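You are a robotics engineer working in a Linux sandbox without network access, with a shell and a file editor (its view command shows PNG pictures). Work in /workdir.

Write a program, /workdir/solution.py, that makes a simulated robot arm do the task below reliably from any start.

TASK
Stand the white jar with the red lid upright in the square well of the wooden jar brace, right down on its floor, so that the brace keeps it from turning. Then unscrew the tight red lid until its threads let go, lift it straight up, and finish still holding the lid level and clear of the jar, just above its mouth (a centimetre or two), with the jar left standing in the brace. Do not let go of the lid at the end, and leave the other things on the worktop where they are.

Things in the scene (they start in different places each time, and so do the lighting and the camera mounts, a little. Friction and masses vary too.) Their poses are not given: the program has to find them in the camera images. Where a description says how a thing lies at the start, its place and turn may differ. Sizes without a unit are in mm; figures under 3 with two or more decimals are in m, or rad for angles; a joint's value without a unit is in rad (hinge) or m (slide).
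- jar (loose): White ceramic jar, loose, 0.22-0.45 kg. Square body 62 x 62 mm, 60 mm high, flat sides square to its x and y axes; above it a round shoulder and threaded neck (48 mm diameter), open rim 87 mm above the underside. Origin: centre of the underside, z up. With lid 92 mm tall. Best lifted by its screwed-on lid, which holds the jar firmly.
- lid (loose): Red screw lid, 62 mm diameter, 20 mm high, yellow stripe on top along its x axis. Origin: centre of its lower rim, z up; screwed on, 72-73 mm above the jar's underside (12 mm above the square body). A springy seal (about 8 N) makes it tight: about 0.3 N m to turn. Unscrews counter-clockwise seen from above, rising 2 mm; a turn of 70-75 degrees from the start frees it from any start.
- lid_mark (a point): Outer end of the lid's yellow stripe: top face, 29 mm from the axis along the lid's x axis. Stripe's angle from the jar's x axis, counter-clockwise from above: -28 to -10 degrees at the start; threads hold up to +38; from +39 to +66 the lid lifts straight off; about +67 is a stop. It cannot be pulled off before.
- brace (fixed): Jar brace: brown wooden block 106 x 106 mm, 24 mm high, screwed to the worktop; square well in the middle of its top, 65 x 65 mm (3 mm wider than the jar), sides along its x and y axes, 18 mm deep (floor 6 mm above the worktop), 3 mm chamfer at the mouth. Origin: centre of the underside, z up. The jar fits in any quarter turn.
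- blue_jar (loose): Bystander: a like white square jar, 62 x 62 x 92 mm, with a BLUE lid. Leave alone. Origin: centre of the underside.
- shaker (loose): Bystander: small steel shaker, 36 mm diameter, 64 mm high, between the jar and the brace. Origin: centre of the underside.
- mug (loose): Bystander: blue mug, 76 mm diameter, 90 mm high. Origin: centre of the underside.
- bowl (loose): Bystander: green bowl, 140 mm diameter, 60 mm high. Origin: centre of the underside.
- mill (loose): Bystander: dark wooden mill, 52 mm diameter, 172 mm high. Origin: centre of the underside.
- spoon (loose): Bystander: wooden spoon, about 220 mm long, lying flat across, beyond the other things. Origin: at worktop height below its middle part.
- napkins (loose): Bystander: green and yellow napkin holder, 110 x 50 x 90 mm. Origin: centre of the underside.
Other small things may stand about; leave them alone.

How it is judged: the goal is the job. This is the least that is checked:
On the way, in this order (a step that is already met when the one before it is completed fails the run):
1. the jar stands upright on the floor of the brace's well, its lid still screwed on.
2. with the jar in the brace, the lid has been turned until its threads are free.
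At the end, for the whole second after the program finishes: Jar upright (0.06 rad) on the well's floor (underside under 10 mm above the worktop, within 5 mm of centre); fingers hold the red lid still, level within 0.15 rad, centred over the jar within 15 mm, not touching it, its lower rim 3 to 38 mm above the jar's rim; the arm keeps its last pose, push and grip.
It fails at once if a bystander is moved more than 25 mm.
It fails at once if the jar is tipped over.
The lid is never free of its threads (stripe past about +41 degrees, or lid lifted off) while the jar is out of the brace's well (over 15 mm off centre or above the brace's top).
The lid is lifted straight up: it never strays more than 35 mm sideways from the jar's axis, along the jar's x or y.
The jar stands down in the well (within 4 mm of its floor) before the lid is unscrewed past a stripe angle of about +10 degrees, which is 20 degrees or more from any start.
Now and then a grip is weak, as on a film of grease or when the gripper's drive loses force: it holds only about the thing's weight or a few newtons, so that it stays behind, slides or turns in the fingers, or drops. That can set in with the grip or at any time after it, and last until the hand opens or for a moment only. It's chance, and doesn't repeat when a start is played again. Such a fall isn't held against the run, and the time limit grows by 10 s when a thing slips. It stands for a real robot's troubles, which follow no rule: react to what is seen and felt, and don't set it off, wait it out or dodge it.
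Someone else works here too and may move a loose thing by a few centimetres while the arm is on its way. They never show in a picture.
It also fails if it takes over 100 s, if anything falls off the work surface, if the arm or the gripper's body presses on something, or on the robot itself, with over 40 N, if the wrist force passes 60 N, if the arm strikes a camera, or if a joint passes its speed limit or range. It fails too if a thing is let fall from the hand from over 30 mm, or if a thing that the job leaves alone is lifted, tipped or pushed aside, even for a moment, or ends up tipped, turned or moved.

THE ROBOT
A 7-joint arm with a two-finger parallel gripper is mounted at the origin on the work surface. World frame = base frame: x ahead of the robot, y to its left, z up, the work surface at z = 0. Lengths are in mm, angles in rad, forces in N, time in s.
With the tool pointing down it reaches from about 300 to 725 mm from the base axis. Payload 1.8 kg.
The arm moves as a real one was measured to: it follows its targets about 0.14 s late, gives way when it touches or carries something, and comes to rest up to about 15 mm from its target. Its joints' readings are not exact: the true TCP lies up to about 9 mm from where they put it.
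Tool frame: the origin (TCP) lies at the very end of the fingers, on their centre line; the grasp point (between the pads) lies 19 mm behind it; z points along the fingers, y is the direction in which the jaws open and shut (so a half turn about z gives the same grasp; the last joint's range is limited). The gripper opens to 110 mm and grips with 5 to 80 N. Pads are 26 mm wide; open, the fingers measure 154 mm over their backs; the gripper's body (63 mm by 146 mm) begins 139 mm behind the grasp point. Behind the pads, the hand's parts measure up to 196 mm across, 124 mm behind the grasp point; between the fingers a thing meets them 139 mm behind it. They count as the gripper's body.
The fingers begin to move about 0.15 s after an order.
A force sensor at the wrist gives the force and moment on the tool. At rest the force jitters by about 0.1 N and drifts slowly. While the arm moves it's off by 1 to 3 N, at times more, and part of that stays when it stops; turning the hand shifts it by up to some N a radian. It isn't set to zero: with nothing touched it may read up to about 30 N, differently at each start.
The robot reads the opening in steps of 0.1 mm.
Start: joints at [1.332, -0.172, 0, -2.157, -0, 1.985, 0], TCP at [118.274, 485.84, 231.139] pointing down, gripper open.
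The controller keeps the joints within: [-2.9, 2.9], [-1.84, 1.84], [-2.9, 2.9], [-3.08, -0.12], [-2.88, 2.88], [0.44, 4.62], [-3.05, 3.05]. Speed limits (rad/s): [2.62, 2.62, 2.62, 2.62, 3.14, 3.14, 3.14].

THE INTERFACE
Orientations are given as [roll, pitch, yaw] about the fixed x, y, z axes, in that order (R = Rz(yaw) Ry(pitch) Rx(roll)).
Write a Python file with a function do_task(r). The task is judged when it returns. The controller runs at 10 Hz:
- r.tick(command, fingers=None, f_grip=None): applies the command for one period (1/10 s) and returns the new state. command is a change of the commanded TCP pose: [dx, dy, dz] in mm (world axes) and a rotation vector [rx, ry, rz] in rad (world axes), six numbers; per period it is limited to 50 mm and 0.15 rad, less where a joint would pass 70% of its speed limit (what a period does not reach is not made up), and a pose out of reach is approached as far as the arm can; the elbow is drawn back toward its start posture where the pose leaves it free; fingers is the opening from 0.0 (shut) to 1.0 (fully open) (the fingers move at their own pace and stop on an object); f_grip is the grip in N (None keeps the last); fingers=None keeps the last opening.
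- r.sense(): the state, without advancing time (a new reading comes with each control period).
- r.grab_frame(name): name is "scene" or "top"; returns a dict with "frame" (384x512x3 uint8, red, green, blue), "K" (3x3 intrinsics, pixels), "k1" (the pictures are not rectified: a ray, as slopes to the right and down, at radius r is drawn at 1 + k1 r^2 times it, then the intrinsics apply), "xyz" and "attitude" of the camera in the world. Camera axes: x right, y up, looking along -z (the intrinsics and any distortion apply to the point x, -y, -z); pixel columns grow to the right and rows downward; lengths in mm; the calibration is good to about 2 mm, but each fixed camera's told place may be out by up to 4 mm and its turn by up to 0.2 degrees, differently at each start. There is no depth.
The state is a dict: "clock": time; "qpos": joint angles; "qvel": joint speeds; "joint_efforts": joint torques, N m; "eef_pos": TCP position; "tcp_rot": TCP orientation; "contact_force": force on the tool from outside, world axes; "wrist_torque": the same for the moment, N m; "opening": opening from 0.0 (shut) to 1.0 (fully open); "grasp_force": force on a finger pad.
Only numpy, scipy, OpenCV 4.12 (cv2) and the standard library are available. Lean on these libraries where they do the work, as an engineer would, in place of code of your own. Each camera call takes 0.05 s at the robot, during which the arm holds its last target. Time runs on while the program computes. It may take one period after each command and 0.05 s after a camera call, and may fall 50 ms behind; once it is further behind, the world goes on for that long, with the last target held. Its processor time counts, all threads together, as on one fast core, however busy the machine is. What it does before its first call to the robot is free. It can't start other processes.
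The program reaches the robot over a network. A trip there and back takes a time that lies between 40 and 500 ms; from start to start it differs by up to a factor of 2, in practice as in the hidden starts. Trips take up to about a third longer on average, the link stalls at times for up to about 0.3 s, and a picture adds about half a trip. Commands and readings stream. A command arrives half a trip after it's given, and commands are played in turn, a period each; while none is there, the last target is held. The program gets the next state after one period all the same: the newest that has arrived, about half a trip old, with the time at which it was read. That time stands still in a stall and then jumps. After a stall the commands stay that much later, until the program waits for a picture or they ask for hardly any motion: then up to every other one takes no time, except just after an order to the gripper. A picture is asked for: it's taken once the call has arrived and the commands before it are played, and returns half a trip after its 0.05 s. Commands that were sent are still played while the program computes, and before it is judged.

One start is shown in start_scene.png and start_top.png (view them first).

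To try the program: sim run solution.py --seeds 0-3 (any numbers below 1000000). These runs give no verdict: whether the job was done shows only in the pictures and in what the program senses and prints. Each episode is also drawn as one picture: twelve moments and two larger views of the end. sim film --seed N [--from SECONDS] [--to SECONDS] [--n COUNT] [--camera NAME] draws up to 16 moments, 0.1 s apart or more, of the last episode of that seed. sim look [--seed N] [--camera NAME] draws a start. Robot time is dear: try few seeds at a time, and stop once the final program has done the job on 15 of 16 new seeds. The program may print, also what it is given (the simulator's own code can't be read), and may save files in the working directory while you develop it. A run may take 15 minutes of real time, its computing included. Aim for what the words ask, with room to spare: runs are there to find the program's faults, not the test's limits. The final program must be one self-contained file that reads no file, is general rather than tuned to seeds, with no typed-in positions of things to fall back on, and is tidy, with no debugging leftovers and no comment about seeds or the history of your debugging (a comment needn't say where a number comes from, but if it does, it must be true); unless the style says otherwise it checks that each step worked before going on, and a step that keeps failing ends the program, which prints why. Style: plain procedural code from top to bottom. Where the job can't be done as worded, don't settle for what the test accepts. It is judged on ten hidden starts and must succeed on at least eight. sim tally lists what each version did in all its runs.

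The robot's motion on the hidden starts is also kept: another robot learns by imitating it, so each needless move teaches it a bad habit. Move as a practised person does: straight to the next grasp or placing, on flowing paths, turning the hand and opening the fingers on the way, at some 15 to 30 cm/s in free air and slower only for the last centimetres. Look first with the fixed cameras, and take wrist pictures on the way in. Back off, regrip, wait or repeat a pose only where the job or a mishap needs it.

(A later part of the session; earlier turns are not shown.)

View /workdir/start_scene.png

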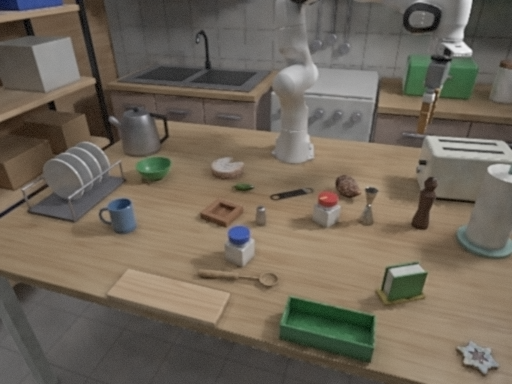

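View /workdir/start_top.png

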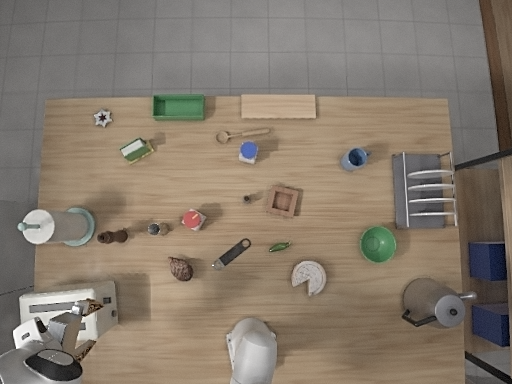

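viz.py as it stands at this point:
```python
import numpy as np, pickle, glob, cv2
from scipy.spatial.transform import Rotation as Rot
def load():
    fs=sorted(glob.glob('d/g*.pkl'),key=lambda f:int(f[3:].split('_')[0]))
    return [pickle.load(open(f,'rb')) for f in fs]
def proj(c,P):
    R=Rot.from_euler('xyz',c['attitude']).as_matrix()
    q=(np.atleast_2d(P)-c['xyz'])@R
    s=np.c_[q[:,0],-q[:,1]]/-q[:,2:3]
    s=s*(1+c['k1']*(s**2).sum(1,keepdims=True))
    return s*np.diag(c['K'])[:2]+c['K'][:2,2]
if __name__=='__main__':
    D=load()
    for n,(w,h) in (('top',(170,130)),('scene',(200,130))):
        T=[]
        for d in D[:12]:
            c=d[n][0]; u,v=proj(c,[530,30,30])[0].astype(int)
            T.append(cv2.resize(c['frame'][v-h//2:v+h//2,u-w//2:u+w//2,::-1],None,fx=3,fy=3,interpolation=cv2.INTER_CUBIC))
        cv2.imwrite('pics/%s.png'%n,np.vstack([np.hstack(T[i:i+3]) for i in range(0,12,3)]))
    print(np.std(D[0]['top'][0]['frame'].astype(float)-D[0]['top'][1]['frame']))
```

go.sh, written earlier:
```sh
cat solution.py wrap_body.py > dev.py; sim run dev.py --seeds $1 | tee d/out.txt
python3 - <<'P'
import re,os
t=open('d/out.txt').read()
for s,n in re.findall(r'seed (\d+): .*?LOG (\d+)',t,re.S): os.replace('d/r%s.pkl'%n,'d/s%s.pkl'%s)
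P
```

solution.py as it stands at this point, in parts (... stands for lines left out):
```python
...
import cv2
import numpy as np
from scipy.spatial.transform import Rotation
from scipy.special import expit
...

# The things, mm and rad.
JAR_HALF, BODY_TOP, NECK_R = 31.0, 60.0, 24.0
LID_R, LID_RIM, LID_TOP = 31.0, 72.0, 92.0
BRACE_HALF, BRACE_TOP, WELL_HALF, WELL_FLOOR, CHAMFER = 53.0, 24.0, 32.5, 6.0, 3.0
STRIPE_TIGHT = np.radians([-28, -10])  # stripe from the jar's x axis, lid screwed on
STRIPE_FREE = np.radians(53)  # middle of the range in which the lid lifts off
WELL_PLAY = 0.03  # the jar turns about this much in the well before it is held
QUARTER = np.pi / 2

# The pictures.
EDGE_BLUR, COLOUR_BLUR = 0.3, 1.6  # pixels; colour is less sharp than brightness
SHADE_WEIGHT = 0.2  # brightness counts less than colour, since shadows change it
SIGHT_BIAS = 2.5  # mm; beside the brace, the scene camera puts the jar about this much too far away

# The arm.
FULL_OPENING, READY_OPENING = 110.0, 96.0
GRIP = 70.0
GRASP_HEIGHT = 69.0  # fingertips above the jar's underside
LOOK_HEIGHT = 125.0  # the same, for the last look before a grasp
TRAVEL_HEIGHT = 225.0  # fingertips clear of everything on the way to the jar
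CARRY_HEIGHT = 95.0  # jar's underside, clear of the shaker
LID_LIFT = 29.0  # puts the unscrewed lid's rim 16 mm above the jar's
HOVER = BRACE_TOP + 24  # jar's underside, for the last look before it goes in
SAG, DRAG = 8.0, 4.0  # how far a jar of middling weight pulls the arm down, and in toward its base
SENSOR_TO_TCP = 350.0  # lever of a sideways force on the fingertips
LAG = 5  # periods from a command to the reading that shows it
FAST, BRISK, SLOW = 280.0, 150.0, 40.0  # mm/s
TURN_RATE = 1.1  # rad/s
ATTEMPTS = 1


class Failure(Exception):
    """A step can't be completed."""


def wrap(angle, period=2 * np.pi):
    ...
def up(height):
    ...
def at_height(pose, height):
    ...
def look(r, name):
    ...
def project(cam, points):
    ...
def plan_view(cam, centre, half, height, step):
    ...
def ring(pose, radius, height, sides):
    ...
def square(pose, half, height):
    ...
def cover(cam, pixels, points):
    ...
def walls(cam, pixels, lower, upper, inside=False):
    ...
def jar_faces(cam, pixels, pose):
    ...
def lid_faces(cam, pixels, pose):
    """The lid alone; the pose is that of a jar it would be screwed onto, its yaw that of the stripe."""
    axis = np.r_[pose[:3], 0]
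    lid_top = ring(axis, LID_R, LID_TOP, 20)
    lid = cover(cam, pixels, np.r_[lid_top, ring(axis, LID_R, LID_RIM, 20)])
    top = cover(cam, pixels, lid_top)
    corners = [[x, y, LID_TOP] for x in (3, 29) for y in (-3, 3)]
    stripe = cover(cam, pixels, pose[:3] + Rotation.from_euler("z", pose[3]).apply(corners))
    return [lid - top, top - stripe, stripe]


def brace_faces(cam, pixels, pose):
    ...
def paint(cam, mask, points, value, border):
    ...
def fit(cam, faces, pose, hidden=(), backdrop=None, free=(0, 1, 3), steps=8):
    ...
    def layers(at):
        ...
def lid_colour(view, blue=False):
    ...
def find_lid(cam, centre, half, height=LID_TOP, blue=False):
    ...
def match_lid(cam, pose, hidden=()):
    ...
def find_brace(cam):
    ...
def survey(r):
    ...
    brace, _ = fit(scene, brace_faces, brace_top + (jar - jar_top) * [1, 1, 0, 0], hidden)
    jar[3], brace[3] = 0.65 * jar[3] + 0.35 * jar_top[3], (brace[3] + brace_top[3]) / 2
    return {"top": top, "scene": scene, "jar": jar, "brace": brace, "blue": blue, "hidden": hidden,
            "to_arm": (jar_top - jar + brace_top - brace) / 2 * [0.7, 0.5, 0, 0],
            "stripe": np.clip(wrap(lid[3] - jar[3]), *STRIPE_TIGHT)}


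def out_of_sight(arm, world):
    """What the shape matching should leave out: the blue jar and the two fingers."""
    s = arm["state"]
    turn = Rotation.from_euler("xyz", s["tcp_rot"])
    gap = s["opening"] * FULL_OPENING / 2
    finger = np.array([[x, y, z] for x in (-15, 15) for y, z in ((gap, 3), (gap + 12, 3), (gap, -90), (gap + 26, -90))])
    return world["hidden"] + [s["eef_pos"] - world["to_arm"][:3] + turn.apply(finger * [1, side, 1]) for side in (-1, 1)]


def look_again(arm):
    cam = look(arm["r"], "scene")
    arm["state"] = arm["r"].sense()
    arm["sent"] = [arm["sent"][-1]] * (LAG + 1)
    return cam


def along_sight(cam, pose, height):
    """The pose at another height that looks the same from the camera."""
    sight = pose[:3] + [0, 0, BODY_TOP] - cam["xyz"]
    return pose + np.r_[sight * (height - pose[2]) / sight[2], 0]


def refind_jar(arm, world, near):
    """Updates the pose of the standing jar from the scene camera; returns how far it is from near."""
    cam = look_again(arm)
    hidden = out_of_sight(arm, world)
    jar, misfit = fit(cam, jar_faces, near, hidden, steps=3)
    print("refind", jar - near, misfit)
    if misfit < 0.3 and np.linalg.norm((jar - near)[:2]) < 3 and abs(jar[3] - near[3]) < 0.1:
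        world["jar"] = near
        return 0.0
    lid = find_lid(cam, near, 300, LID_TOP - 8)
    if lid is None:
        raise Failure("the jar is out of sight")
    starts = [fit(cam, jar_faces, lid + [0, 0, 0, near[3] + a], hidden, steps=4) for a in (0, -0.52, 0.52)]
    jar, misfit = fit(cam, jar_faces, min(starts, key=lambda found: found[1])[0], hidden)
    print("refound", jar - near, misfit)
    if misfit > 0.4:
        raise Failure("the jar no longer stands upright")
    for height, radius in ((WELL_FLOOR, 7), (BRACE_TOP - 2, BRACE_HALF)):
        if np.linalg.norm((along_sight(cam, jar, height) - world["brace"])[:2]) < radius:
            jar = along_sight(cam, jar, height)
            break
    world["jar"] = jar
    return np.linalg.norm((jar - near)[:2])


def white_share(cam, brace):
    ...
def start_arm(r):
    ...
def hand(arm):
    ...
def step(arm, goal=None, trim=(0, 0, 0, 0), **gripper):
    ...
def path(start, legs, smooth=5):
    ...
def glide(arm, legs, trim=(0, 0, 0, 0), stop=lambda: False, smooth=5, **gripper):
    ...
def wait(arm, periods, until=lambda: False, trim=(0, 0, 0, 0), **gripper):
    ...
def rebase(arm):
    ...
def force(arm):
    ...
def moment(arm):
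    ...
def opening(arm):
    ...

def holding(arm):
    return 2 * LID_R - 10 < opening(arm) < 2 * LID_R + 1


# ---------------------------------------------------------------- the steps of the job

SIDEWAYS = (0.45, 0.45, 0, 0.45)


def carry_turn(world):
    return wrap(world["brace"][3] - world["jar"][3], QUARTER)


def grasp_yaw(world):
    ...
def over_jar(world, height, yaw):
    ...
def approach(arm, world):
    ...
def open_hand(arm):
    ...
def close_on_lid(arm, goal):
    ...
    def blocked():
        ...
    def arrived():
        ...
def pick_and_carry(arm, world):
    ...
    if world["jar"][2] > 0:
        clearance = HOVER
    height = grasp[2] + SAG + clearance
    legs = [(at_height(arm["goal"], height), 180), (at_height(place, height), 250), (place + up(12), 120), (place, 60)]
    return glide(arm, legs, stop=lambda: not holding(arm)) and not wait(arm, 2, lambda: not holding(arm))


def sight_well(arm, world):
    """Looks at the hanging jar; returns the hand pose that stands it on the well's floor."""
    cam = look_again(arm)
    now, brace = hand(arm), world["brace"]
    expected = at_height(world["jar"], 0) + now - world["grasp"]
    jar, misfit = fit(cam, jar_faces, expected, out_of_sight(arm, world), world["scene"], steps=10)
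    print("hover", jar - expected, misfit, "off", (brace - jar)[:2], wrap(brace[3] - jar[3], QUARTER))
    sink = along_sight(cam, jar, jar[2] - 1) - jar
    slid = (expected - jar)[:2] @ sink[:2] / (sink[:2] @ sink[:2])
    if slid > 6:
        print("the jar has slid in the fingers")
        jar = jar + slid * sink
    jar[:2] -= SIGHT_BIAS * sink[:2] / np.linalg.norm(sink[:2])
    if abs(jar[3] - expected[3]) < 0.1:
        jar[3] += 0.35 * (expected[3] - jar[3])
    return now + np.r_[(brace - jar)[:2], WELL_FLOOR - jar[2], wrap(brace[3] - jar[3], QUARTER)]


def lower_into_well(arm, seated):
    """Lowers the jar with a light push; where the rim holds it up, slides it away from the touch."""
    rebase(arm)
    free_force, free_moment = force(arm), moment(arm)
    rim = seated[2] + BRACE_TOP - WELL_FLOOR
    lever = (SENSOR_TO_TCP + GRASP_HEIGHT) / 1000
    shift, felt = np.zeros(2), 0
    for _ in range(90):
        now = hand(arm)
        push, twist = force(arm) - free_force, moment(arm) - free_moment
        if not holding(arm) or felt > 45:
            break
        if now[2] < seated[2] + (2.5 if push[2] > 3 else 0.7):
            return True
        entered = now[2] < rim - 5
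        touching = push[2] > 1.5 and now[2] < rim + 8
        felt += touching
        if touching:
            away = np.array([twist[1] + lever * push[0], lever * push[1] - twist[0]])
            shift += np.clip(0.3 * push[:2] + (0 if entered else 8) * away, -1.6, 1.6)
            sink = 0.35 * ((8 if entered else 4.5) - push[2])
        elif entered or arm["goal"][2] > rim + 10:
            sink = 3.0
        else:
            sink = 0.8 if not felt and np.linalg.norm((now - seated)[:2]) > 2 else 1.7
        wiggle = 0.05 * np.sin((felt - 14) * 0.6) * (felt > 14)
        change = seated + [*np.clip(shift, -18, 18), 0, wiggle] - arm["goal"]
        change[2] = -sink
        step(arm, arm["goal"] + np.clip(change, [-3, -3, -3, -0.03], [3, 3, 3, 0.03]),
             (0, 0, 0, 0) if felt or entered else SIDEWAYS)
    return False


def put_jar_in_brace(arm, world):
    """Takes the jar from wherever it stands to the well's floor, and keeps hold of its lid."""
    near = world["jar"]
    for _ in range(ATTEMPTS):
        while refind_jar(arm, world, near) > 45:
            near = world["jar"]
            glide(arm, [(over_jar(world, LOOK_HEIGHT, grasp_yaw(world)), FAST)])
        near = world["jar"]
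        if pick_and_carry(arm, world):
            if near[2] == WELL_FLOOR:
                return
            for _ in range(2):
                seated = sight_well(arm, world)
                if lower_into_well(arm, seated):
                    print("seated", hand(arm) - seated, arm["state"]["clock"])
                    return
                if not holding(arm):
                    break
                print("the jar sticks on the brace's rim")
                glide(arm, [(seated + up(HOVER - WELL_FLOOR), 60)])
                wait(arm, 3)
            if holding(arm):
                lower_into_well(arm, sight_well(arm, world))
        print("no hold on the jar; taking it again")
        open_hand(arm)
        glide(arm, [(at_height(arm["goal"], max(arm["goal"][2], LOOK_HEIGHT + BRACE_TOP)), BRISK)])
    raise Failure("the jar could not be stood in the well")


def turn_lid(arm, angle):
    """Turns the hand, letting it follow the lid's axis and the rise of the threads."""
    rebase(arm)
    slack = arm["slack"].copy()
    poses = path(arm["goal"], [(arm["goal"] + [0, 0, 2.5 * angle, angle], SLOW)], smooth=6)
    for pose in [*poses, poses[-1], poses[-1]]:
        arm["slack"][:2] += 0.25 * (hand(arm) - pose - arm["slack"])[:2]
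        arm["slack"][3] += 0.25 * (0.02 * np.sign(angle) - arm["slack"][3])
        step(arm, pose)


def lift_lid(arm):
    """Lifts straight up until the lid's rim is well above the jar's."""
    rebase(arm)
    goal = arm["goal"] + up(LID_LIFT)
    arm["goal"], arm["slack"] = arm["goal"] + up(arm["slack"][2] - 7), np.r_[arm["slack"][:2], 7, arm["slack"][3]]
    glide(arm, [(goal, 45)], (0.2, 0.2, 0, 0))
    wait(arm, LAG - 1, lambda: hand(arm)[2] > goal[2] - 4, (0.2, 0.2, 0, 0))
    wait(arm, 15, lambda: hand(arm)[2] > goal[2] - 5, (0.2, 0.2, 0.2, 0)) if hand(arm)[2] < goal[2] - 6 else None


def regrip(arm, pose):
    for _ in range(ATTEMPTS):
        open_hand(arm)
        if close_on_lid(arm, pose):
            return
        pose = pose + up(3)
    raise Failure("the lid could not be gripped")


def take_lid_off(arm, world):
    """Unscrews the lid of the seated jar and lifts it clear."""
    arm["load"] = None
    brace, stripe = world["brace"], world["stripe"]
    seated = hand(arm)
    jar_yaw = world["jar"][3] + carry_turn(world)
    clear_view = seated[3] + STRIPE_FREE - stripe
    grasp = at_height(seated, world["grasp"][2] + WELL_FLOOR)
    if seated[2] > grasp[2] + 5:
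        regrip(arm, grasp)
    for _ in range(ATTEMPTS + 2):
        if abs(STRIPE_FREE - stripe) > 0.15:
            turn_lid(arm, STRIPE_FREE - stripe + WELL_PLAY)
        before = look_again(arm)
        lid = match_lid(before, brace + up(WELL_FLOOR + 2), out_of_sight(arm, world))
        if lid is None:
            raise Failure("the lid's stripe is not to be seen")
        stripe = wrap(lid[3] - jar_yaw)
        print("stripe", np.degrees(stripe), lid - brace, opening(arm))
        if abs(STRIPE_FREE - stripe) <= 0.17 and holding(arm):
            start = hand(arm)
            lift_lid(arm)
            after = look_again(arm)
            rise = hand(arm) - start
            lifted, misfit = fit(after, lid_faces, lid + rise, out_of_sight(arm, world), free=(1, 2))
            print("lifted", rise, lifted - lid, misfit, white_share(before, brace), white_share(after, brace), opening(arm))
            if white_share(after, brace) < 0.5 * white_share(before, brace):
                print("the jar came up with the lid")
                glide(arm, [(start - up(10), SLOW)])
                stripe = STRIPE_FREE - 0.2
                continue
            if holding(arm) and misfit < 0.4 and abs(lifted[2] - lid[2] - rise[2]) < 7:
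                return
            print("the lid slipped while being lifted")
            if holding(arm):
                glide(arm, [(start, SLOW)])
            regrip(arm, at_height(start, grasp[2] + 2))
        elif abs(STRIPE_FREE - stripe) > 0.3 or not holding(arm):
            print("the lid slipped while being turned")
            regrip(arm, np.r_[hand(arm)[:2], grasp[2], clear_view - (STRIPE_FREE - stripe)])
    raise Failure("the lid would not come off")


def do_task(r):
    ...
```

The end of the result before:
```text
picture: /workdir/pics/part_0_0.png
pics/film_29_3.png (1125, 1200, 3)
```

```bash
cd /workdir; python3 -c "
import cv2,numpy as np
a=cv2.imread('pics/part_0_0.png');print(a.shape)"
```

View /workdir/pics/part_0_0.png

```text
(900, 1200, 3)
```

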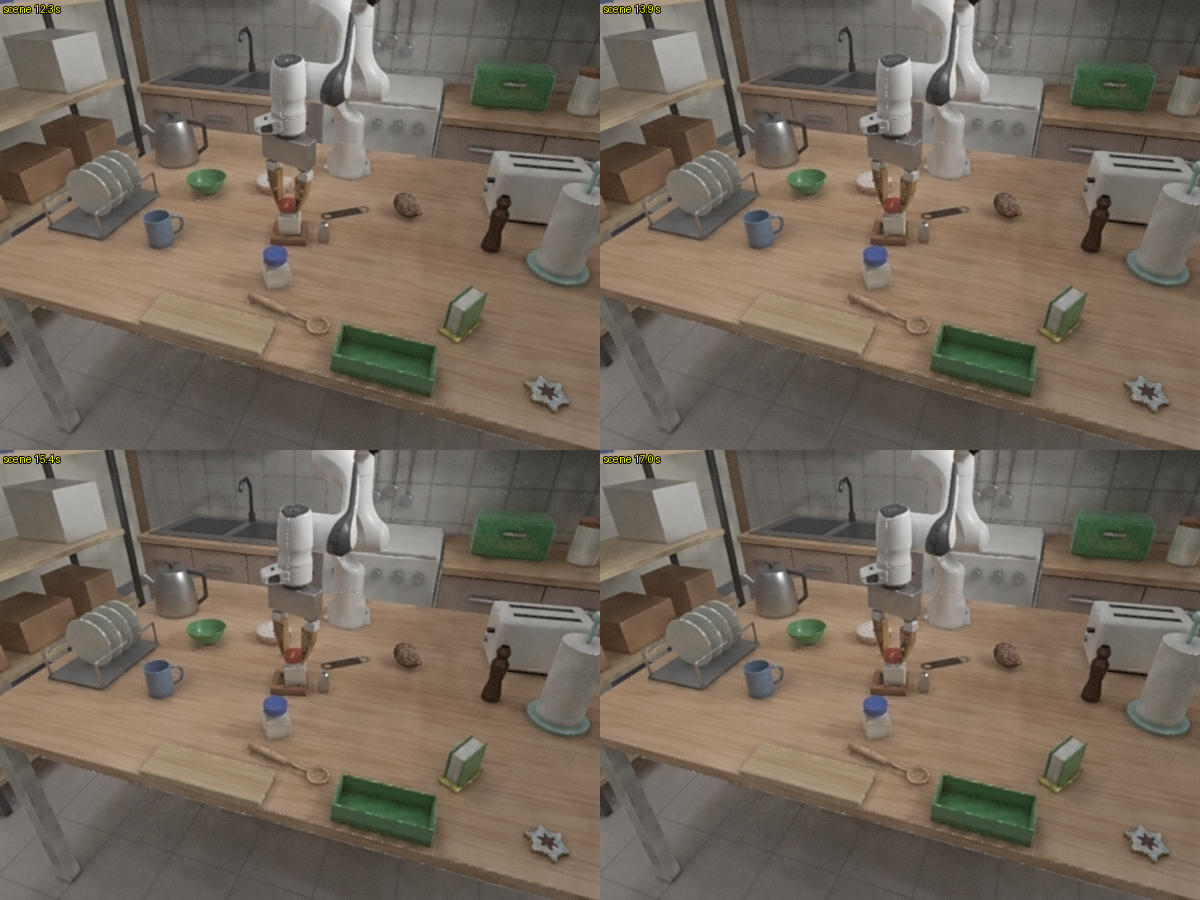

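```bash
cd /workdir; python3 -c "
import cv2,numpy as np
a=cv2.imread('pics/part_0_0.png')
cv2.imwrite('pics/a.png',cv2.resize(np.hstack([a[y+175:y+255,x+262:x+322] for y in (0,450) for x in (0,600)]),None,fx=7,fy=7,interpolation=cv2.INTER_CUBIC))"
```

View /workdir/pics/a.png

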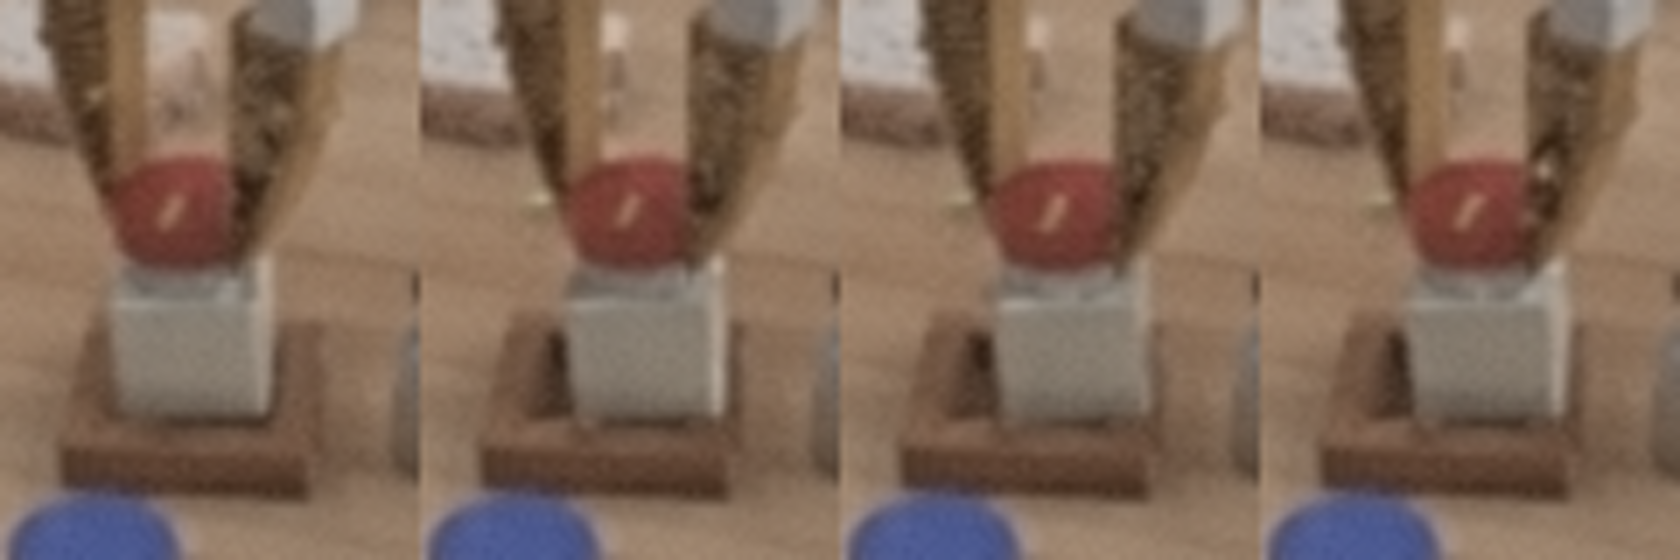

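```bash
cd /workdir; cat > v9.py <<'E'
import pickle,sys,numpy as np,cv2,solution
from solution import *
from viz import load
np.set_printoptions(precision=1,suppress=True,linewidth=200)
class Fake:
    def __init__(s,c): s.c=c
    def grab_frame(s,n): return s.c[n] if n in s.c else s.c
def variants(c,p,h):
    a=match_lid(c,p,h); b=match_lid(c,p,h[:-2] if len(h)>1 else h)
    f=fit(c,lid_faces,np.r_[p[:3],a[3]],h[:-2],free=(3,))[0]
    # luminance blob
    view,xy=plan_view(c,p,34,p[2]+92,1.0); off=xy-b[:2]; rad=np.linalg.norm(off,axis=-1)
    g=view[...,1]; band=rad<24; w=np.maximum(0,g-(np.median(g[band])+g[band].max())/2)*(rad<29)
    m=(w[...,None]*off).sum((0,1))/w.sum(); d=(off-m).reshape(-1,2); C=(d.T*w.ravel())@d/w.sum(); ev,V=np.linalg.eigh(C); v=V[:,1]*np.sign(V[:,1]@m)
    return np.array([a[3],b[3],f[3],np.arctan2(m[1],m[0]),np.arctan2(v[1],v[0])]),np.r_[(a-p)[:2],(b-p)[:2],np.hypot(*m),np.sqrt(12*ev)]
E=[]
for d in load():
    w=survey(Fake({'top':d['top'][0],'scene':d['scene'][0]}))
    t,x=variants(w['top'],w['jar']+w['to_arm'],[]); s,y=variants(w['scene'],w['jar'],[])
    E.append(np.degrees(np.r_[t-t[0],s-t[0]]));print('%.0f %.0f'%(np.degrees(t[0]),np.degrees(t[0]-w['jar'][3])),E[-1],x[4:],y)
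print(np.mean(E,0),np.std(E,0))
for sd in sys.argv[1:]:
    L,P=pickle.load(open('d/s%s.pkl'%sd,'rb'))
    w=survey(Fake({'top':P[0][2],'scene':P[1][2]}))
    s0=variants(w['top'],w['jar']+w['to_arm'],[])[0][0]
    y0=[s['tcp_rot'][2] for t,c,s in L if t=='pick_and_carry'][0]
    for tag,n,f,st in [p for p in P if p[0]=='take_lid_off'][:-1]:
        c=look(Fake(f),0); s,y=variants(c,w['brace']+up(8),out_of_sight({'state':st},w))
        ex=s0+st['tcp_rot'][2]-y0
        print(sd,'%.0f'%np.degrees(ex),np.degrees(wrap(s-ex)),y)
E
OMP_NUM_THREADS=1 python3 v9.py 0 1 2 3
```

```text
-21 -14 [  0.    0.   -0.1   1.7  -6.4  -6.9  -6.9 -10.1  -4.5  -2.7] [16.1  5.1 20.4] [-2.5  0.  -2.5  0.  17.   6.9 20. ]
-27 -17 [  0.    0.    1.   -1.   -0.3 -13.9 -13.9 -14.5  -9.4  50.6] [17.3  4.2 21. ] [ 0.2  1.2  0.2  1.2 18.  15.6 27.7]
-18 -7 [ 0.   0.   0.6  1.6 -7.6 -9.8 -9.8 -9.6 -6.7 -0.6] [15.2  5.1 20.4] [ 0.   0.   0.   0.  17.   7.1 19.2]
18 -22 [  0.    0.    7.7   1.2   3.8   0.7   0.7   1.2 -76.9   8.2] [18.5  4.9 22.6] [ 1.3  0.8  1.3  0.8  2.8 23.5 76.7]
-18 -19 [  0.    0.   13.9   2.1  -1.3 -15.6 -15.6 -13.3 -11.8  15.4] [17.1  3.7 19.8] [ 1.2  0.1  1.2  0.1 11.  20.6 47.1]
-26 -24 [ 0.   0.   4.4  1.3 -1.1 -6.7 -6.7 -6.1 -3.7  1.3] [14.9  5.4 22.7] [ 0.4  0.1  0.4  0.1 15.7  7.2 18.8]
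-36 -20 [  0.    0.    1.1   1.1   0.9 -10.2 -10.2  -7.8  -4.1   3.8] [17.8  5.1 21. ] [ 1.7  0.8  1.7  0.8 16.9  9.5 16. ]
-44 -14 [ 0.   0.   5.4  1.5 -3.1 -7.9 -7.9 -6.2 -5.7 -2.7] [15.8  4.8 22.3] [ 0.6  0.4  0.6  0.4 16.2  8.5 20.7]
-26 -29 [ 0.   0.  12.7  6.2  2.8 -0.3 -0.3 -1.2  1.8 22.1] [16.7  4.1 18.9] [-0.1 -0.6 -0.1 -0.6 13.3 13.8 41.7]
-8 -23 [ 0.   0.  -4.3  0.8 -1.4 -4.  -4.  -3.3 -6.1  6.9] [18.   6.  21.6] [ 0.6  0.3  0.6  0.3 14.8  8.8 23.6]
-39 -8 [ 0.   0.   0.4  1.3 -5.8 -9.  -9.  -5.9 -6.9 -4.5] [15.2  5.1 19.3] [ 1.3  0.2  1.3  0.2 14.8  7.6 18.8]
-57 -14 [ 0.   0.  -2.3  2.   0.7 -8.7 -8.7 -4.8 -8.1 -0.4] [15.5  5.  27.7] [ 1.6  0.3  1.6  0.3 17.7  8.7 21. ]
-40 -21 [ 0.   0.   1.7  1.7 -2.3 -6.3 -6.3 -4.6  0.8  1.6] [16.8  4.3 20.4] [ 0.6  0.4  0.6  0.4 17.1  9.  20. ]
-30 -24 [ 0.   0.   9.6  2.5 -1.4 -7.9 -7.9 -9.2 -3.3 36.9] [15.3  4.4 18.8] [-0.8 -0.3 -0.8 -0.3 17.1 15.5 24.8]
28 -18 [0.  0.  0.4 0.3 3.  0.7 0.7 0.8 1.8 0.7] [18.2  4.7 21.4] [ 0.8  0.6  0.8  0.6 17.1  6.5 18.6]
-26 -17 [ 0.   0.   0.3 -0.2 -0.6 -6.7 -6.7 -5.  -5.1  0.7] [18.9  4.5 20.9] [ 1.   0.1  1.   0.1 16.4  6.7 20.4]
[ 0.   0.   3.3  1.5 -1.2 -7.  -7.  -6.2 -9.2  8.6] [ 0.   0.   5.1  1.5  3.2  4.5  4.5  4.3 17.8 15.1]
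0 72 [  9.4  -7.6 -15.8 -10.9  -6.9] [ 6.8 -2.   4.1  2.6 17.7  8.2 20.1]
0 59 [  6.2  -7.1 -13.3  -8.   -8.1] [ 6.7 -3.3  4.6  0.3 17.3  8.7 19.4]
1 137 [ 1.5  3.3  2.2  3.5 10.5] [ 0.2 -1.8 -0.   0.7 18.1  7.  19.8]
2 33 [  4.1 -10.6  -8.4  -9.5  -7.7] [ 2.9 -2.8  0.3  0.8 18.1  6.3 19.2]
3 38 [ 6.8 -6.   3.9 -6.7 -2.6] [ 0.7 -0.5 -0.7  3.4 17.3  6.6 21.4]
3 29 [ 7.9 -2.5  2.2 -2.4 -4. ] [ 2.6 -1.1  1.1  2.  16.7  6.7 19.9]
```

```bash
cd /workdir; python3 - <<'E'
s=open('solution.py').read()
s=s.replace("[[x, y, LID_TOP] for x in (3, 29) for y in (-3, 3)]","[[x, y, LID_TOP + 1.5] for x in (5, 29) for y in (-2.5, 2.5)]")
a=s.index("def out_of_sight");b=s.index("def look_again")
s=s[:a]+'''def out_of_sight(arm, world):
    """What the shape matching should leave out: the blue jar and the finger on the camera's side."""
    s = arm["state"]
    turn = Rotation.from_euler("xyz", s["tcp_rot"])
    side = np.sign(turn.apply([0, 1, 0])[:2] @ (world["scene"]["xyz"] - s["eef_pos"])[:2])
    gap = opening(arm) / 2 + 2
    outline = ((gap, 0), (gap + 10, 0), (gap, -90), (gap + 26, -90))
    finger = turn.apply([[x, side * y, z] for x in (-13, 13) for y, z in outline])
    return world["hidden"] + [s["eef_pos"] - world["to_arm"][:3] + finger]


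'''+s[b:]
open('solution.py','w').write(s)
E
sed -i 's/h\[:-2\] if len(h)>1 else h/[]/; s/h\[:-2\]/[]/' v9.py; OMP_NUM_THREADS=1 python3 v9.py 0 1 2 3 | tail -7
cat > v10.py <<'E'
import pickle,sys,numpy as np,cv2,solution
from solution import *
np.set_printoptions(precision=1,suppress=True,linewidth=200)
class Fake:
    def __init__(s,c): s.c=c
    def grab_frame(s,n): return s.c[n] if n in s.c else s.c
dg=np.array([1,1,1,57.3])
def lidhull(p,z=55): return np.r_[ring(p,45,z+22,12),ring(p,45,100,12)]
for sd in sys.argv[1:]:
    L,P=pickle.load(open('d/s%s.pkl'%sd,'rb'))
    w=survey(Fake({'top':P[0][2],'scene':P[1][2]}))
    try:
      g=[s for t,c,s in L if t=='pick_and_carry'][0];z0=g['eef_pos'][2]
      load=Rotation.from_euler('xyz',g['tcp_rot']).inv().apply([0,0,-z0])
      H=lambda s:np.r_[s['eef_pos']+Rotation.from_euler('xyz',s['tcp_rot']).apply(load),s['tcp_rot'][2]]
      ins=[s for t,c,s in L if t=='lower_into_well' and 8<H(s)[2]<18]
      truth=np.mean([H(s) for s in ins[-3:]],0)
    except Exception as e: continue
    for tag,n,f,st in [p for p in P if p[0]=='sight_well']:
        c=look(Fake(f),0); h=out_of_sight({'state':st},w); now=H(st)
        ex=w['jar']+now-H(g); ex[2]=now[2]
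        a,e=fit(c,jar_faces,ex,h,w['scene'],steps=15); b,e2=fit(c,jar_faces,a,h+[lidhull(a)],w['scene'],steps=15)
        out=lambda a:(np.r_[(now+w['brace']-a-truth)[:2],np.degrees(wrap((now+w['brace']-a-truth)[3],QUARTER))])
        T0=st['wrist_torque'];print(sd,'aim-entered',out(a),out(b),out(ex),'wall moment',100*(ins[-2]['wrist_torque']-T0))
E
OMP_NUM_THREADS=1 python3 v10.py 0 1 2 3
```

```text
[ 0.   0.   3.   1.6 -0.9 -3.1 -3.1 -2.6 -9.   8.2] [ 0.   0.   4.1  1.1  2.8  3.1  3.1  4.1 16.8 14.5]
0 71 [ -5.3 -10.5 -18.5  -8.7  -5.6] [ 5.3  0.1  4.4  2.6 17.6  8.2 20.1]
0 58 [ -5.1  -8.1 -17.6  -6.2  -6.7] [ 5.2 -1.   4.8  0.3 17.2  8.7 19.5]
1 138 [-5.7 -2.3 -3.3  1.4  8.9] [ 0.1 -1.2  0.   0.4 18.3  7.  19.7]
2 32 [-3.5 -8.3 -6.4 -7.9 -6.1] [ 1.1 -0.8  0.3  0.8 18.1  6.3 19.2]
3 37 [-2.1 -7.   1.7 -5.6 -1.8] [-0.3  1.6 -0.6  3.4 17.2  6.6 21.4]
3 28 [ 0.5 -2.6  1.2 -1.3 -3.2] [ 1.6  1.   1.3  2.  16.6  6.7 20.1]
0 aim-entered [ 2.8  3.4 -1.2] [2.4 1.6 1. ] [ 0.4  3.4 -0.8] wall moment [-10.6  28.3  -1.6]
0 aim-entered [ 2.2  2.5 -1.1] [2.5 0.8 0.9] [ 0.4  3.4 -0.8] wall moment [-7.2 23.2 -2.4]
1 aim-entered [ 1.4  1.3 -1.8] [ 1.7  0.7 -0.8] [ 5.9 -1.4  2.4] wall moment [  2.7 -12.9   2.8]
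2 aim-entered [ 1.  -0.3  0.8] [ 1.1 -0.2  0.6] [-0.1  1.3 -1.7] wall moment [-37.8  58.   -7.8]
3 aim-entered [1.3 0.6 0. ] [1.3 0.3 0.4] [ 4.1 -4.8 -0.3] wall moment [-3.7 -7.6 -0.8]
```

```bash
cd /workdir; python3 - <<'E'
s=open('solution.py').read()
s=s.replace("SIGHT_BIAS = 2.5","SIGHT_BIAS = 2.0").replace("WELL_PLAY = 0.03","WELL_PLAY = 0.06").replace("ATTEMPTS = 1","ATTEMPTS = 3")
a=s.index("def sight_well");b=s.index("def lift_lid")
s=s[:a]+'''def sight_well(arm, world):
    """Looks at the hanging jar; returns the hand pose that stands it on the well's floor."""
    cam = look_again(arm)
    now, brace, hidden = hand(arm), world["brace"], out_of_sight(arm, world)
    expected = at_height(world["jar"], 0) + now - world["grasp"]
    jar, misfit = fit(cam, jar_faces, expected, hidden, world["scene"])
    lid = np.r_[ring(jar, LID_R + 14, LID_RIM + 5, 12), ring(jar, LID_R + 14, LID_TOP + 8, 12)]
    body, body_misfit = fit(cam, jar_faces, jar, hidden + [lid], world["scene"], steps=5)
    print("hover", jar - expected, misfit, body - jar, body_misfit, "off", (brace - jar)[:2], wrap(brace[3] - jar[3], QUARTER))
    if misfit > 0.4:
        jar = expected
    elif body_misfit < 0.25 and np.linalg.norm((body - jar)[:2]) < 4:
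        jar = body
    further = along_sight(cam, jar, jar[2] - 1) - jar
    slid = (expected - jar)[:2] @ further[:2] / (further[:2] @ further[:2])
    if slid > 6:
        print("The jar has slid down in the fingers.")
        jar = jar + slid * further
    jar[:2] -= SIGHT_BIAS * further[:2] / np.linalg.norm(further[:2])
    if abs(jar[3] - expected[3]) < 0.1:
        jar[3] += 0.2 * (expected[3] - jar[3])
    return now + np.r_[(brace - jar)[:2], WELL_FLOOR - jar[2], wrap(brace[3] - jar[3], QUARTER)]


def lower_into_well(arm, seated):
    """Lowers the jar; where the rim holds it up, eases off and edges it away from the touch."""
    rebase(arm)
    free_force, free_moment = force(arm), moment(arm)
    rim = seated[2] + BRACE_TOP - WELL_FLOOR
    lever = (SENSOR_TO_TCP + GRASP_HEIGHT) / 1000
    shift, held_up = np.zeros(2), 0
    for _ in range(110):
        now = hand(arm)
        push, twist = force(arm) - free_force, moment(arm) - free_moment
        if not holding(arm) or held_up > 50:
            break
        if now[2] < seated[2] + (2.5 if push[2] > 3 else 0.7):
            return True
        entered = now[2] < rim - 5
        touching = push[2] > 1.3 and now[2] < rim + 8
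        held_up += touching
        if entered:
            arm["slack"][:2] += 0.3 * push[:2] * (np.abs(push[:2]) > 1)
            sink = min(2.5, 0.35 * (10 - push[2])) if now[2] > seated[2] + 6 or touching else 1.0
        elif touching:
            away = np.array([twist[1] + lever * push[0], lever * push[1] - twist[0]])
            shift = np.clip(shift + np.clip(2 * away, -0.4, 0.4), -6, 6)
            sink = 0.3 * (2.5 - push[2])
        elif held_up:
            sink = 0.8
        elif now[2] > rim + 19:
            sink = 2.6
        else:
            sink = 0.8 if np.linalg.norm((now - seated)[:2]) > 2 else 1.7
        wiggle = 0.04 * np.sin((held_up - 20) * 0.6) * (held_up > 20)
        change = seated + [*shift, 0, wiggle] - arm["goal"]
        change[2] = -sink
        step(arm, arm["goal"] + np.clip(change, [-3, -3, -3, -0.03], [3, 3, 3, 0.03]),
             STILL if entered else (0.45, 0.45, 0, 0 if held_up else 0.45))
    return False


def put_jar_in_brace(arm, world):
    """Takes the jar from wherever it stands to the well's floor, and keeps hold of its lid."""
    for _ in range(ATTEMPTS):
        refind_jar(arm, world)
        above = over_jar(world, LOOK_HEIGHT, arm["goal"][3])
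        if np.linalg.norm((above - hand(arm))[:2]) > 60:
            glide(arm, [(over_jar(world, LOOK_HEIGHT, grasp_yaw(world)), 200)])
            wait(arm, 2)
            refind_jar(arm, world)
        if pick_and_carry(arm, world):
            if world["jar"][2] == WELL_FLOOR:
                return
            for retry in range(3):
                if retry:
                    print("The jar sticks on the brace's rim; lining it up again.")
                    glide(arm, [(seated + up(HOVER), 80)])
                    wait(arm, 2)
                if not holding(arm):
                    break
                seated = sight_well(arm, world)
                if lower_into_well(arm, seated):
                    print("seated", hand(arm) - seated, arm["state"]["clock"])
                    return
        print("No hold on the jar; taking it again.")
        rebase(arm)
        open_hand(arm)
        glide(arm, [(at_height(arm["goal"], max(arm["goal"][2], LOOK_HEIGHT + BRACE_TOP)), BRISK)])
    raise Failure("the jar could not be stood in the well")


def turn_lid(arm, angle):
    """Turns the hand with hardly any push, letting it follow the lid's axis and the threads' rise."""
    rebase(arm)
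    free = moment(arm)[2]
    poses = path(arm["goal"], [(arm["goal"] + [0, 0, 1.6 * angle, angle], SLOW)], smooth=6)
    for pose in [*poses, poses[-1]]:
        slack = np.r_[(hand(arm) - pose)[:2], 3.0, 0.02]
        arm["slack"] += 0.25 * (slack - arm["slack"])
        step(arm, pose)
        if free - moment(arm)[2] > 0.8:
            print("The lid has reached its stop.")
            glide(arm, [(at_height(hand(arm), pose[2]) - [0, 0, 0, 0.15], SLOW)])
            return


'''+s[b:]
s=s.replace("SIDEWAYS = (0.45, 0.45, 0, 0.45)","STILL, SIDEWAYS = (0, 0, 0, 0), (0.45, 0.45, 0, 0.45)")
s=s.replace('''def refind_jar(arm, world, near):
    """Updates the pose of the standing jar from the scene camera; returns how far it is from near."""
    cam = look_again(arm)''','''def refind_jar(arm, world):
    """Updates the pose of the standing jar from the scene camera."""
    cam, near = look_again(arm), world["jar"]''').replace('''        world["jar"] = near
        return 0.0''','''        return''').replace('''    return np.linalg.norm((jar - near)[:2])
''','').replace("find_lid(cam, near, 300, LID_TOP - 8)","find_lid(cam, (near + world['brace']) / 2, 420, LID_TOP - 8)".replace("'",'"'))
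s=s.replace("if abs(STRIPE_FREE - stripe) > 0.15:","if stripe < STRIPE_FREE - 0.15:").replace("if abs(STRIPE_FREE - stripe) <= 0.17 and holding(arm):","if stripe >= STRIPE_FREE - 0.15 and holding(arm):").replace("elif abs(STRIPE_FREE - stripe) > 0.3 or","elif stripe < STRIPE_FREE - 0.35 or")
open('solution.py','w').write(s)
E
bash go.sh 4-11 | grep -v "drawn\|printed\|LOG"
```

```text
seed 4: ran (46.59 s, 0.53 s of it while the program computed)
  peaks (forces smoothed over 0.04 s; joint_speed as a share of its limit): {'wrist_N': 6.06, 'joint_speed': 0.35}
    [502.48 131.38   0.    -0.53] [ 451.07 -168.23    0.      1.25] [6.19 0.66 0.   0.  ] -14.133697172619948
    refind [-1.34 -0.39  0.   -0.01] 0.19611779767818435
    grip [ 2.4   2.54  1.78 -0.  ] 57.39113122171946 69.86961275203059
    No hold on the jar; taking it again.
    refind [-1.13 -1.25  0.   -0.  ] 0.18761141891494873
    grip [1.25 1.72 0.17 0.  ] 54.7352036199095 69.6370401537056
    No hold on the jar; taking it again.
    refind [-1.62 -2.1   0.    0.  ] 0.18599228720446237
    grip [-0.47  1.81 -0.6   0.  ] 54.38877828054299 69.97557598127514
    hover [-3.04 -0.76  0.   -0.  ] 0.15881525401634178 [-0.9   0.04  0.   -0.01] 0.11845950692738948 off [5.85 2.23] 0.009964676952796125
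    The jar sticks on the brace's rim; lining it up again.
    hover [-3.3  -1.46  0.   -0.01] 0.1562581467062278 [-0.69 -0.06  0.   -0.01] 0.11564766309826552 off [-9.36  2.35] 0.0075176765231872444
    seated [-4.19 -2.19  0.06 -0.01] 40.6917
    stripe 48.03563547077345 [-8.04 -1.09  8.   -0.73] 54.27330316742081
    lifted [-1.54  2.15 27.21  0.01] [-1.54  3.86 26.92  0.01] 0.20383086766775638 0.6344827586206897 0.6275862068965518 54.15782805429865
    Done: the jar stands in the brace and its lid is held above it.
seed 5: ran (34.43 s, 0.53 s of it while the program computed)
  peaks (forces smoothed over 0.04 s; joint_speed as a share of its limit): {'wrist_N': 6.79, 'joint_speed': 0.34}
    [ 545.76 -251.84    0.      0.03] [530.78 332.68   0.     1.11] [0.92 2.58 0.   0.  ] -19.008400481422722
    refind [-0.21 -0.43  0.   -0.  ] 0.1165506793860205
    grip [ 2.58  0.1  -2.68  0.01] 58.430407239819004 70.36069635341534
    hover [ 3.   -6.77  0.    0.  ] 0.14819089512024178 [ 0.17 -0.1   0.   -0.01] 0.10612050788626934 off [3.08 7.54] -0.00852075078029646
    The jar sticks on the brace's rim; lining it up again.
    hover [ 2.51 -6.85  0.    0.01] 0.13320979475300335 [ 0.29 -0.17  0.   -0.  ] 0.09361712969678987 off [5.41 3.67] 0.007729822225773564
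    seated [ 0.77  3.62 -0.29  0.04] 28.7
    stripe 59.5062461455273 [-2.22  3.43  8.   -0.53] 58.31493212669684
    lifted [ 3.11  0.86 26.98  0.01] [ 3.11  2.11 26.56  0.01] 0.1704368497790212 0.9954128440366973 0.9954128440366973 58.31493212669684
    Done: the jar stands in the brace and its lid is held above it.
seed 6: ran (79.75 s, 0.99 s of it while the program computed)
  peaks (forces smoothed over 0.04 s; joint_speed as a share of its limit): {'wrist_N': 16.47, 'joint_speed': 0.33}
    [458.38 230.41   0.    -0.03] [ 461.38 -142.      0.      1.4 ] [1.24 1.15 0.   0.  ] -25.436517925771952
    refind [-1.01 -0.15  0.   -0.02] 0.201551785237044
    grip [ 1.23  2.7   1.93 -0.  ] 58.08398190045249 69.88887217406287
    hover [ 0.51 -0.    0.    0.01] 0.1630644387115562 [-1.36 -0.03  0.   -0.02] 0.138399195663124 off [5.11 4.35] -0.009795152547711794
    The jar sticks on the brace's rim; lining it up again.
    hover [ 0.13 -1.21  0.    0.02] 0.17785554238402365 [-1.09 -0.05  0.   -0.03] 0.13703342411995487 off [10.33 -1.5 ] -0.018193508716149775
    The jar sticks on the brace's rim; lining it up again.
    hover [-0.07 -1.21  0.    0.01] 0.17717776327006163 [-1.23 -0.09  0.   -0.01] 0.13939909258359845 off [-0.14 -1.05] -0.017336460187078462
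    No hold on the jar; taking it again.
    refind [-4.83 -1.34  0.   -0.06] 0.2510675488829858
    refound [ -41.04 -422.74    0.      0.18] 0.30116405330192053
    grip [7.51 5.52 7.74 0.  ] 46.767420814479635 69.9110827750701
    No hold on the jar; taking it again.
    refind [-0.45 -1.43  0.   -0.04] 0.30270789033824963
    refound [ -9.35  -9.51 -22.     0.17] 0.3013009005119928
    grip [1.11 0.47 1.13 0.  ] 57.85303167420814 69.31433463530709
    hover [-6.3  -3.02  0.   -0.11] 0.29730579008711794 [-9.01 11.88  0.   -0.4 ] 0.19385229865284231 off [6.39 4.52] 0.0958096231119745
    The jar sticks on the brace's rim; lining it up again.
    hover [-3.34 -0.93  0.   -0.14] 0.2732605951078241 [-10.6   10.     0.    -0.36] 0.18692742425588402 off [-10.52   2.35] 0.0175081531391732
    The jar sticks on the brace's rim; lining it up again.
    hover [-11.26  -4.06   0.    -0.17] 0.2604023616652608 [-10.89   5.19   0.    -0.29] 0.22650214558039317 off [3.4  2.17] 0.030362638425736055
    No hold on the jar; taking it again.
    Stopped: the jar could not be stood in the well
seed 7: ran (27.23 s, 0.58 s of it while the program computed)
  peaks (forces smoothed over 0.04 s; joint_speed as a share of its limit): {'wrist_N': 7.6, 'joint_speed': 0.35}
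    [491.75 -65.88   0.    -0.28] [555.97 140.8    0.     0.32] [ 1.89 -1.23  0.   -0.  ] -19.71216244151452
    refind [-1.72 -0.62  0.   -0.  ] 0.19218700810473535
    grip [ 5.52  0.55  1.92 -0.01] 58.31493212669684 69.93292230508814
    No hold on the jar; taking it again.
    refind [-2.25 -3.59  0.   -0.07] 0.18554582796759572
    refound [-2.43 -3.43  0.   -0.06] 0.18171305251213296
    grip [ 3.45  1.1  -2.71 -0.  ] 55.65900452488688 69.98979620912935
    hover [-0.99 -3.34  0.    0.09] 0.19076412479514726 [-0.07  1.63  0.   -0.03] 0.16161857302401236 off [8.79 1.24] -0.0774692675778006
    seated [ 0.54  0.3   0.27 -0.  ] 21.35
    stripe 49.91171135983266 [-2.89  0.57  8.    0.87] 55.428054298642536
    lifted [ 1.52 -1.19 27.02  0.01] [ 1.52 -0.48 25.9   0.01] 0.2439929402456191 0.8931623931623932 0.8803418803418803 55.428054298642536
    Done: the jar stands in the brace and its lid is held above it.
seed 8: ran (85.34 s, 1.19 s of it while the program computed)
  peaks (forces smoothed over 0.04 s; joint_speed as a share of its limit): {'wrist_N': 19.16, 'joint_speed': 0.17}
    [493.38 203.39   0.     0.27] [ 573.5  -198.11    0.      1.45] [-4.43 -0.61  0.   -0.  ] -25.38563309857354
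    refind [-0.98  0.59  0.   -0.01] 0.16021804063635245
    grip [ 1.47  2.91  1.63 -0.  ] 57.96850678733031 69.99972954394252
    hover [-2.16  0.6   0.   -0.05] 0.13831852905250558 [-0.07  0.45  0.   -0.02] 0.12333395972940275 off [6.91 2.11] 0.05052259476559229
    The jar sticks on the brace's rim; lining it up again.
    hover [-1.72  1.05  0.   -0.05] 0.1348649982045975 [ 0.03  0.33  0.   -0.01] 0.11323211995447646 off [11.54 -1.79] -0.0061210814639411915
    The jar sticks on the brace's rim; lining it up again.
    hover [-3.39  0.48  0.   -0.07] 0.1343986620574033 [-0.17  0.39  0.   -0.01] 0.11493846255830809 off [14.14  1.91] 0.05373272652421468
    No hold on the jar; taking it again.
    refind [-4.62  0.71  0.   -0.12] 0.42971736623430584
    refound [  55.8  -422.78    0.     -0.22] 0.3111472405174376
    grip [ -3.3  -12.77   0.55   0.  ] 57.27565610859729 69.98683846586488
    hover [-0.38  2.24  0.   -0.1 ] 0.21974140757820834 [-2.42  1.97  0.   -0.07] 0.16572222103737386 off [-5.9 -9.6] 0.08099690349281907
    The jar sticks on the brace's rim; lining it up again.
    hover [-5.74  0.76  0.   -0.13] 0.2692320093223814 [-5.71  5.07  0.   -0.18] 0.205920403637131 off [19.53 15.42] -0.054422255605326875
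    The jar sticks on the brace's rim; lining it up again.
    hover [-3.82  1.91  0.   -0.13] 0.2739093624148595 [-4.33  4.77  0.   -0.15] 0.2166497121858188 off [1.95 9.4 ] 0.0033348747036523463
    No hold on the jar; taking it again.
    refind [-8.75 -2.25  0.   -0.18] 0.28169881425478865
    refound [165.5   27.67 -22.     0.67] 0.4155519230129285
    Stopped: the jar no longer stands upright
seed 9: ran (41.49 s, 0.75 s of it while the program computed)
  peaks (forces smoothed over 0.04 s; joint_speed as a share of its limit): {'wrist_N': 7.15, 'joint_speed': 0.34}
    [ 565.73 -204.81    0.      0.04] [627.74 202.4    0.     0.43] [ 3.34  0.46  0.   -0.  ] -25.431691741706665
    refind [-1.01 -0.62  0.   -0.01] 0.14409882332021232
    grip [ 3.08 -0.64 -3.14  0.  ] 58.19945701357466 70.31501993642411
    hover [ 0.88 -2.38  0.    0.01] 0.11159083885306466 [0.01 0.02 0.   0.  ] 0.07376466754631124 off [2.32 0.65] -0.013532890383680996
    The jar sticks on the brace's rim; lining it up again.
    hover [ 1.21 -2.12  0.   -0.01] 0.10459699949701545 [ 0.29 -0.5   0.    0.02] 0.0715202760629854 off [-19.85  -9.02] 0.048878811409373335
    The jar sticks on the brace's rim; lining it up again.
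    hover [ 1.05 -2.75  0.    0.  ] 0.10379457020009272 [ 0.32 -0.49  0.    0.02] 0.07016965926784724 off [2.69 3.91] 0.013194672892804293
    seated [1.01 0.26 0.2  0.  ] 35.5833
    stripe 54.00174279956923 [-2.75 -0.36  8.    0.94] 58.08398190045249
    lifted [ 2.09 -0.72 26.92  0.01] [ 2.09 -0.09 25.93  0.01] 0.22352994821906225 0.928082191780822 0.9452054794520548 58.08398190045249
    Done: the jar stands in the brace and its lid is held above it.
seed 10: ran (21.52 s, 0.41 s of it while the program computed)
  peaks (forces smoothed over 0.04 s; joint_speed as a share of its limit): {'wrist_N': 6.07, 'joint_speed': 0.34}
    [606.76  59.67   0.    -0.75] [ 588.62 -122.81    0.      0.35] [-2.71 -1.37  0.    0.  ] -12.350209524477368
    refind [-0.18 -0.09  0.   -0.01] 0.19572489575920943
    grip [ 1.82 -0.14 -1.58  0.  ] 58.31493212669684 70.00005131961657
    hover [ 0.25  1.33  0.   -0.03] 0.14262325310027746 [-0.28 -0.64  0.    0.02] 0.11365968853688396 off [ 2.93 -0.71] 0.015310978166110711
    seated [ 0.05  1.28  0.2  -0.01] 15.4833
    stripe 48.71954997629034 [-1.66  0.48  8.   -0.72] 58.31493212669684
    lifted [ 0.38  1.61 27.18  0.01] [ 0.38  2.34 25.79  0.01] 0.19577873423779527 0.964824120603015 0.9748743718592965 58.31493212669684
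    Done: the jar stands in the brace and its lid is held above it.
seed 11: ran (20.77 s, 0.46 s of it while the program computed)
  peaks (forces smoothed over 0.04 s; joint_speed as a share of its limit): {'wrist_N': 4.69, 'joint_speed': 0.35}
    [591.37 175.47   0.    -0.55] [ 371.08 -265.48    0.      1.2 ] [-1.59  3.31  0.    0.  ] -10.0
    refind [ 0.12 -0.46  0.   -0.01] 0.204520463249628
    grip [ 3.02  2.27 -2.66  0.  ] 57.96850678733031 70.15447969707338
    hover [-1.29  2.16  0.   -0.05] 0.14858168228312824 [0.79 0.36 0.   0.  ] 0.1000138167059297 off [7.06 0.66] 0.052435102110624854
    seated [ 0.17 -0.22  0.68 -0.  ] 14.9583
    stripe 47.7409966376116 [-3.95 -0.45  8.   -0.74] 57.96850678733031
    lifted [ 0.   -0.27 27.22  0.  ] [ 0.   -0.25 25.79  0.  ] 0.22139442033716358 0.7401574803149606 0.7559055118110236 57.96850678733031
    Done: the jar stands in the brace and its lid is held above it.
8 run
```

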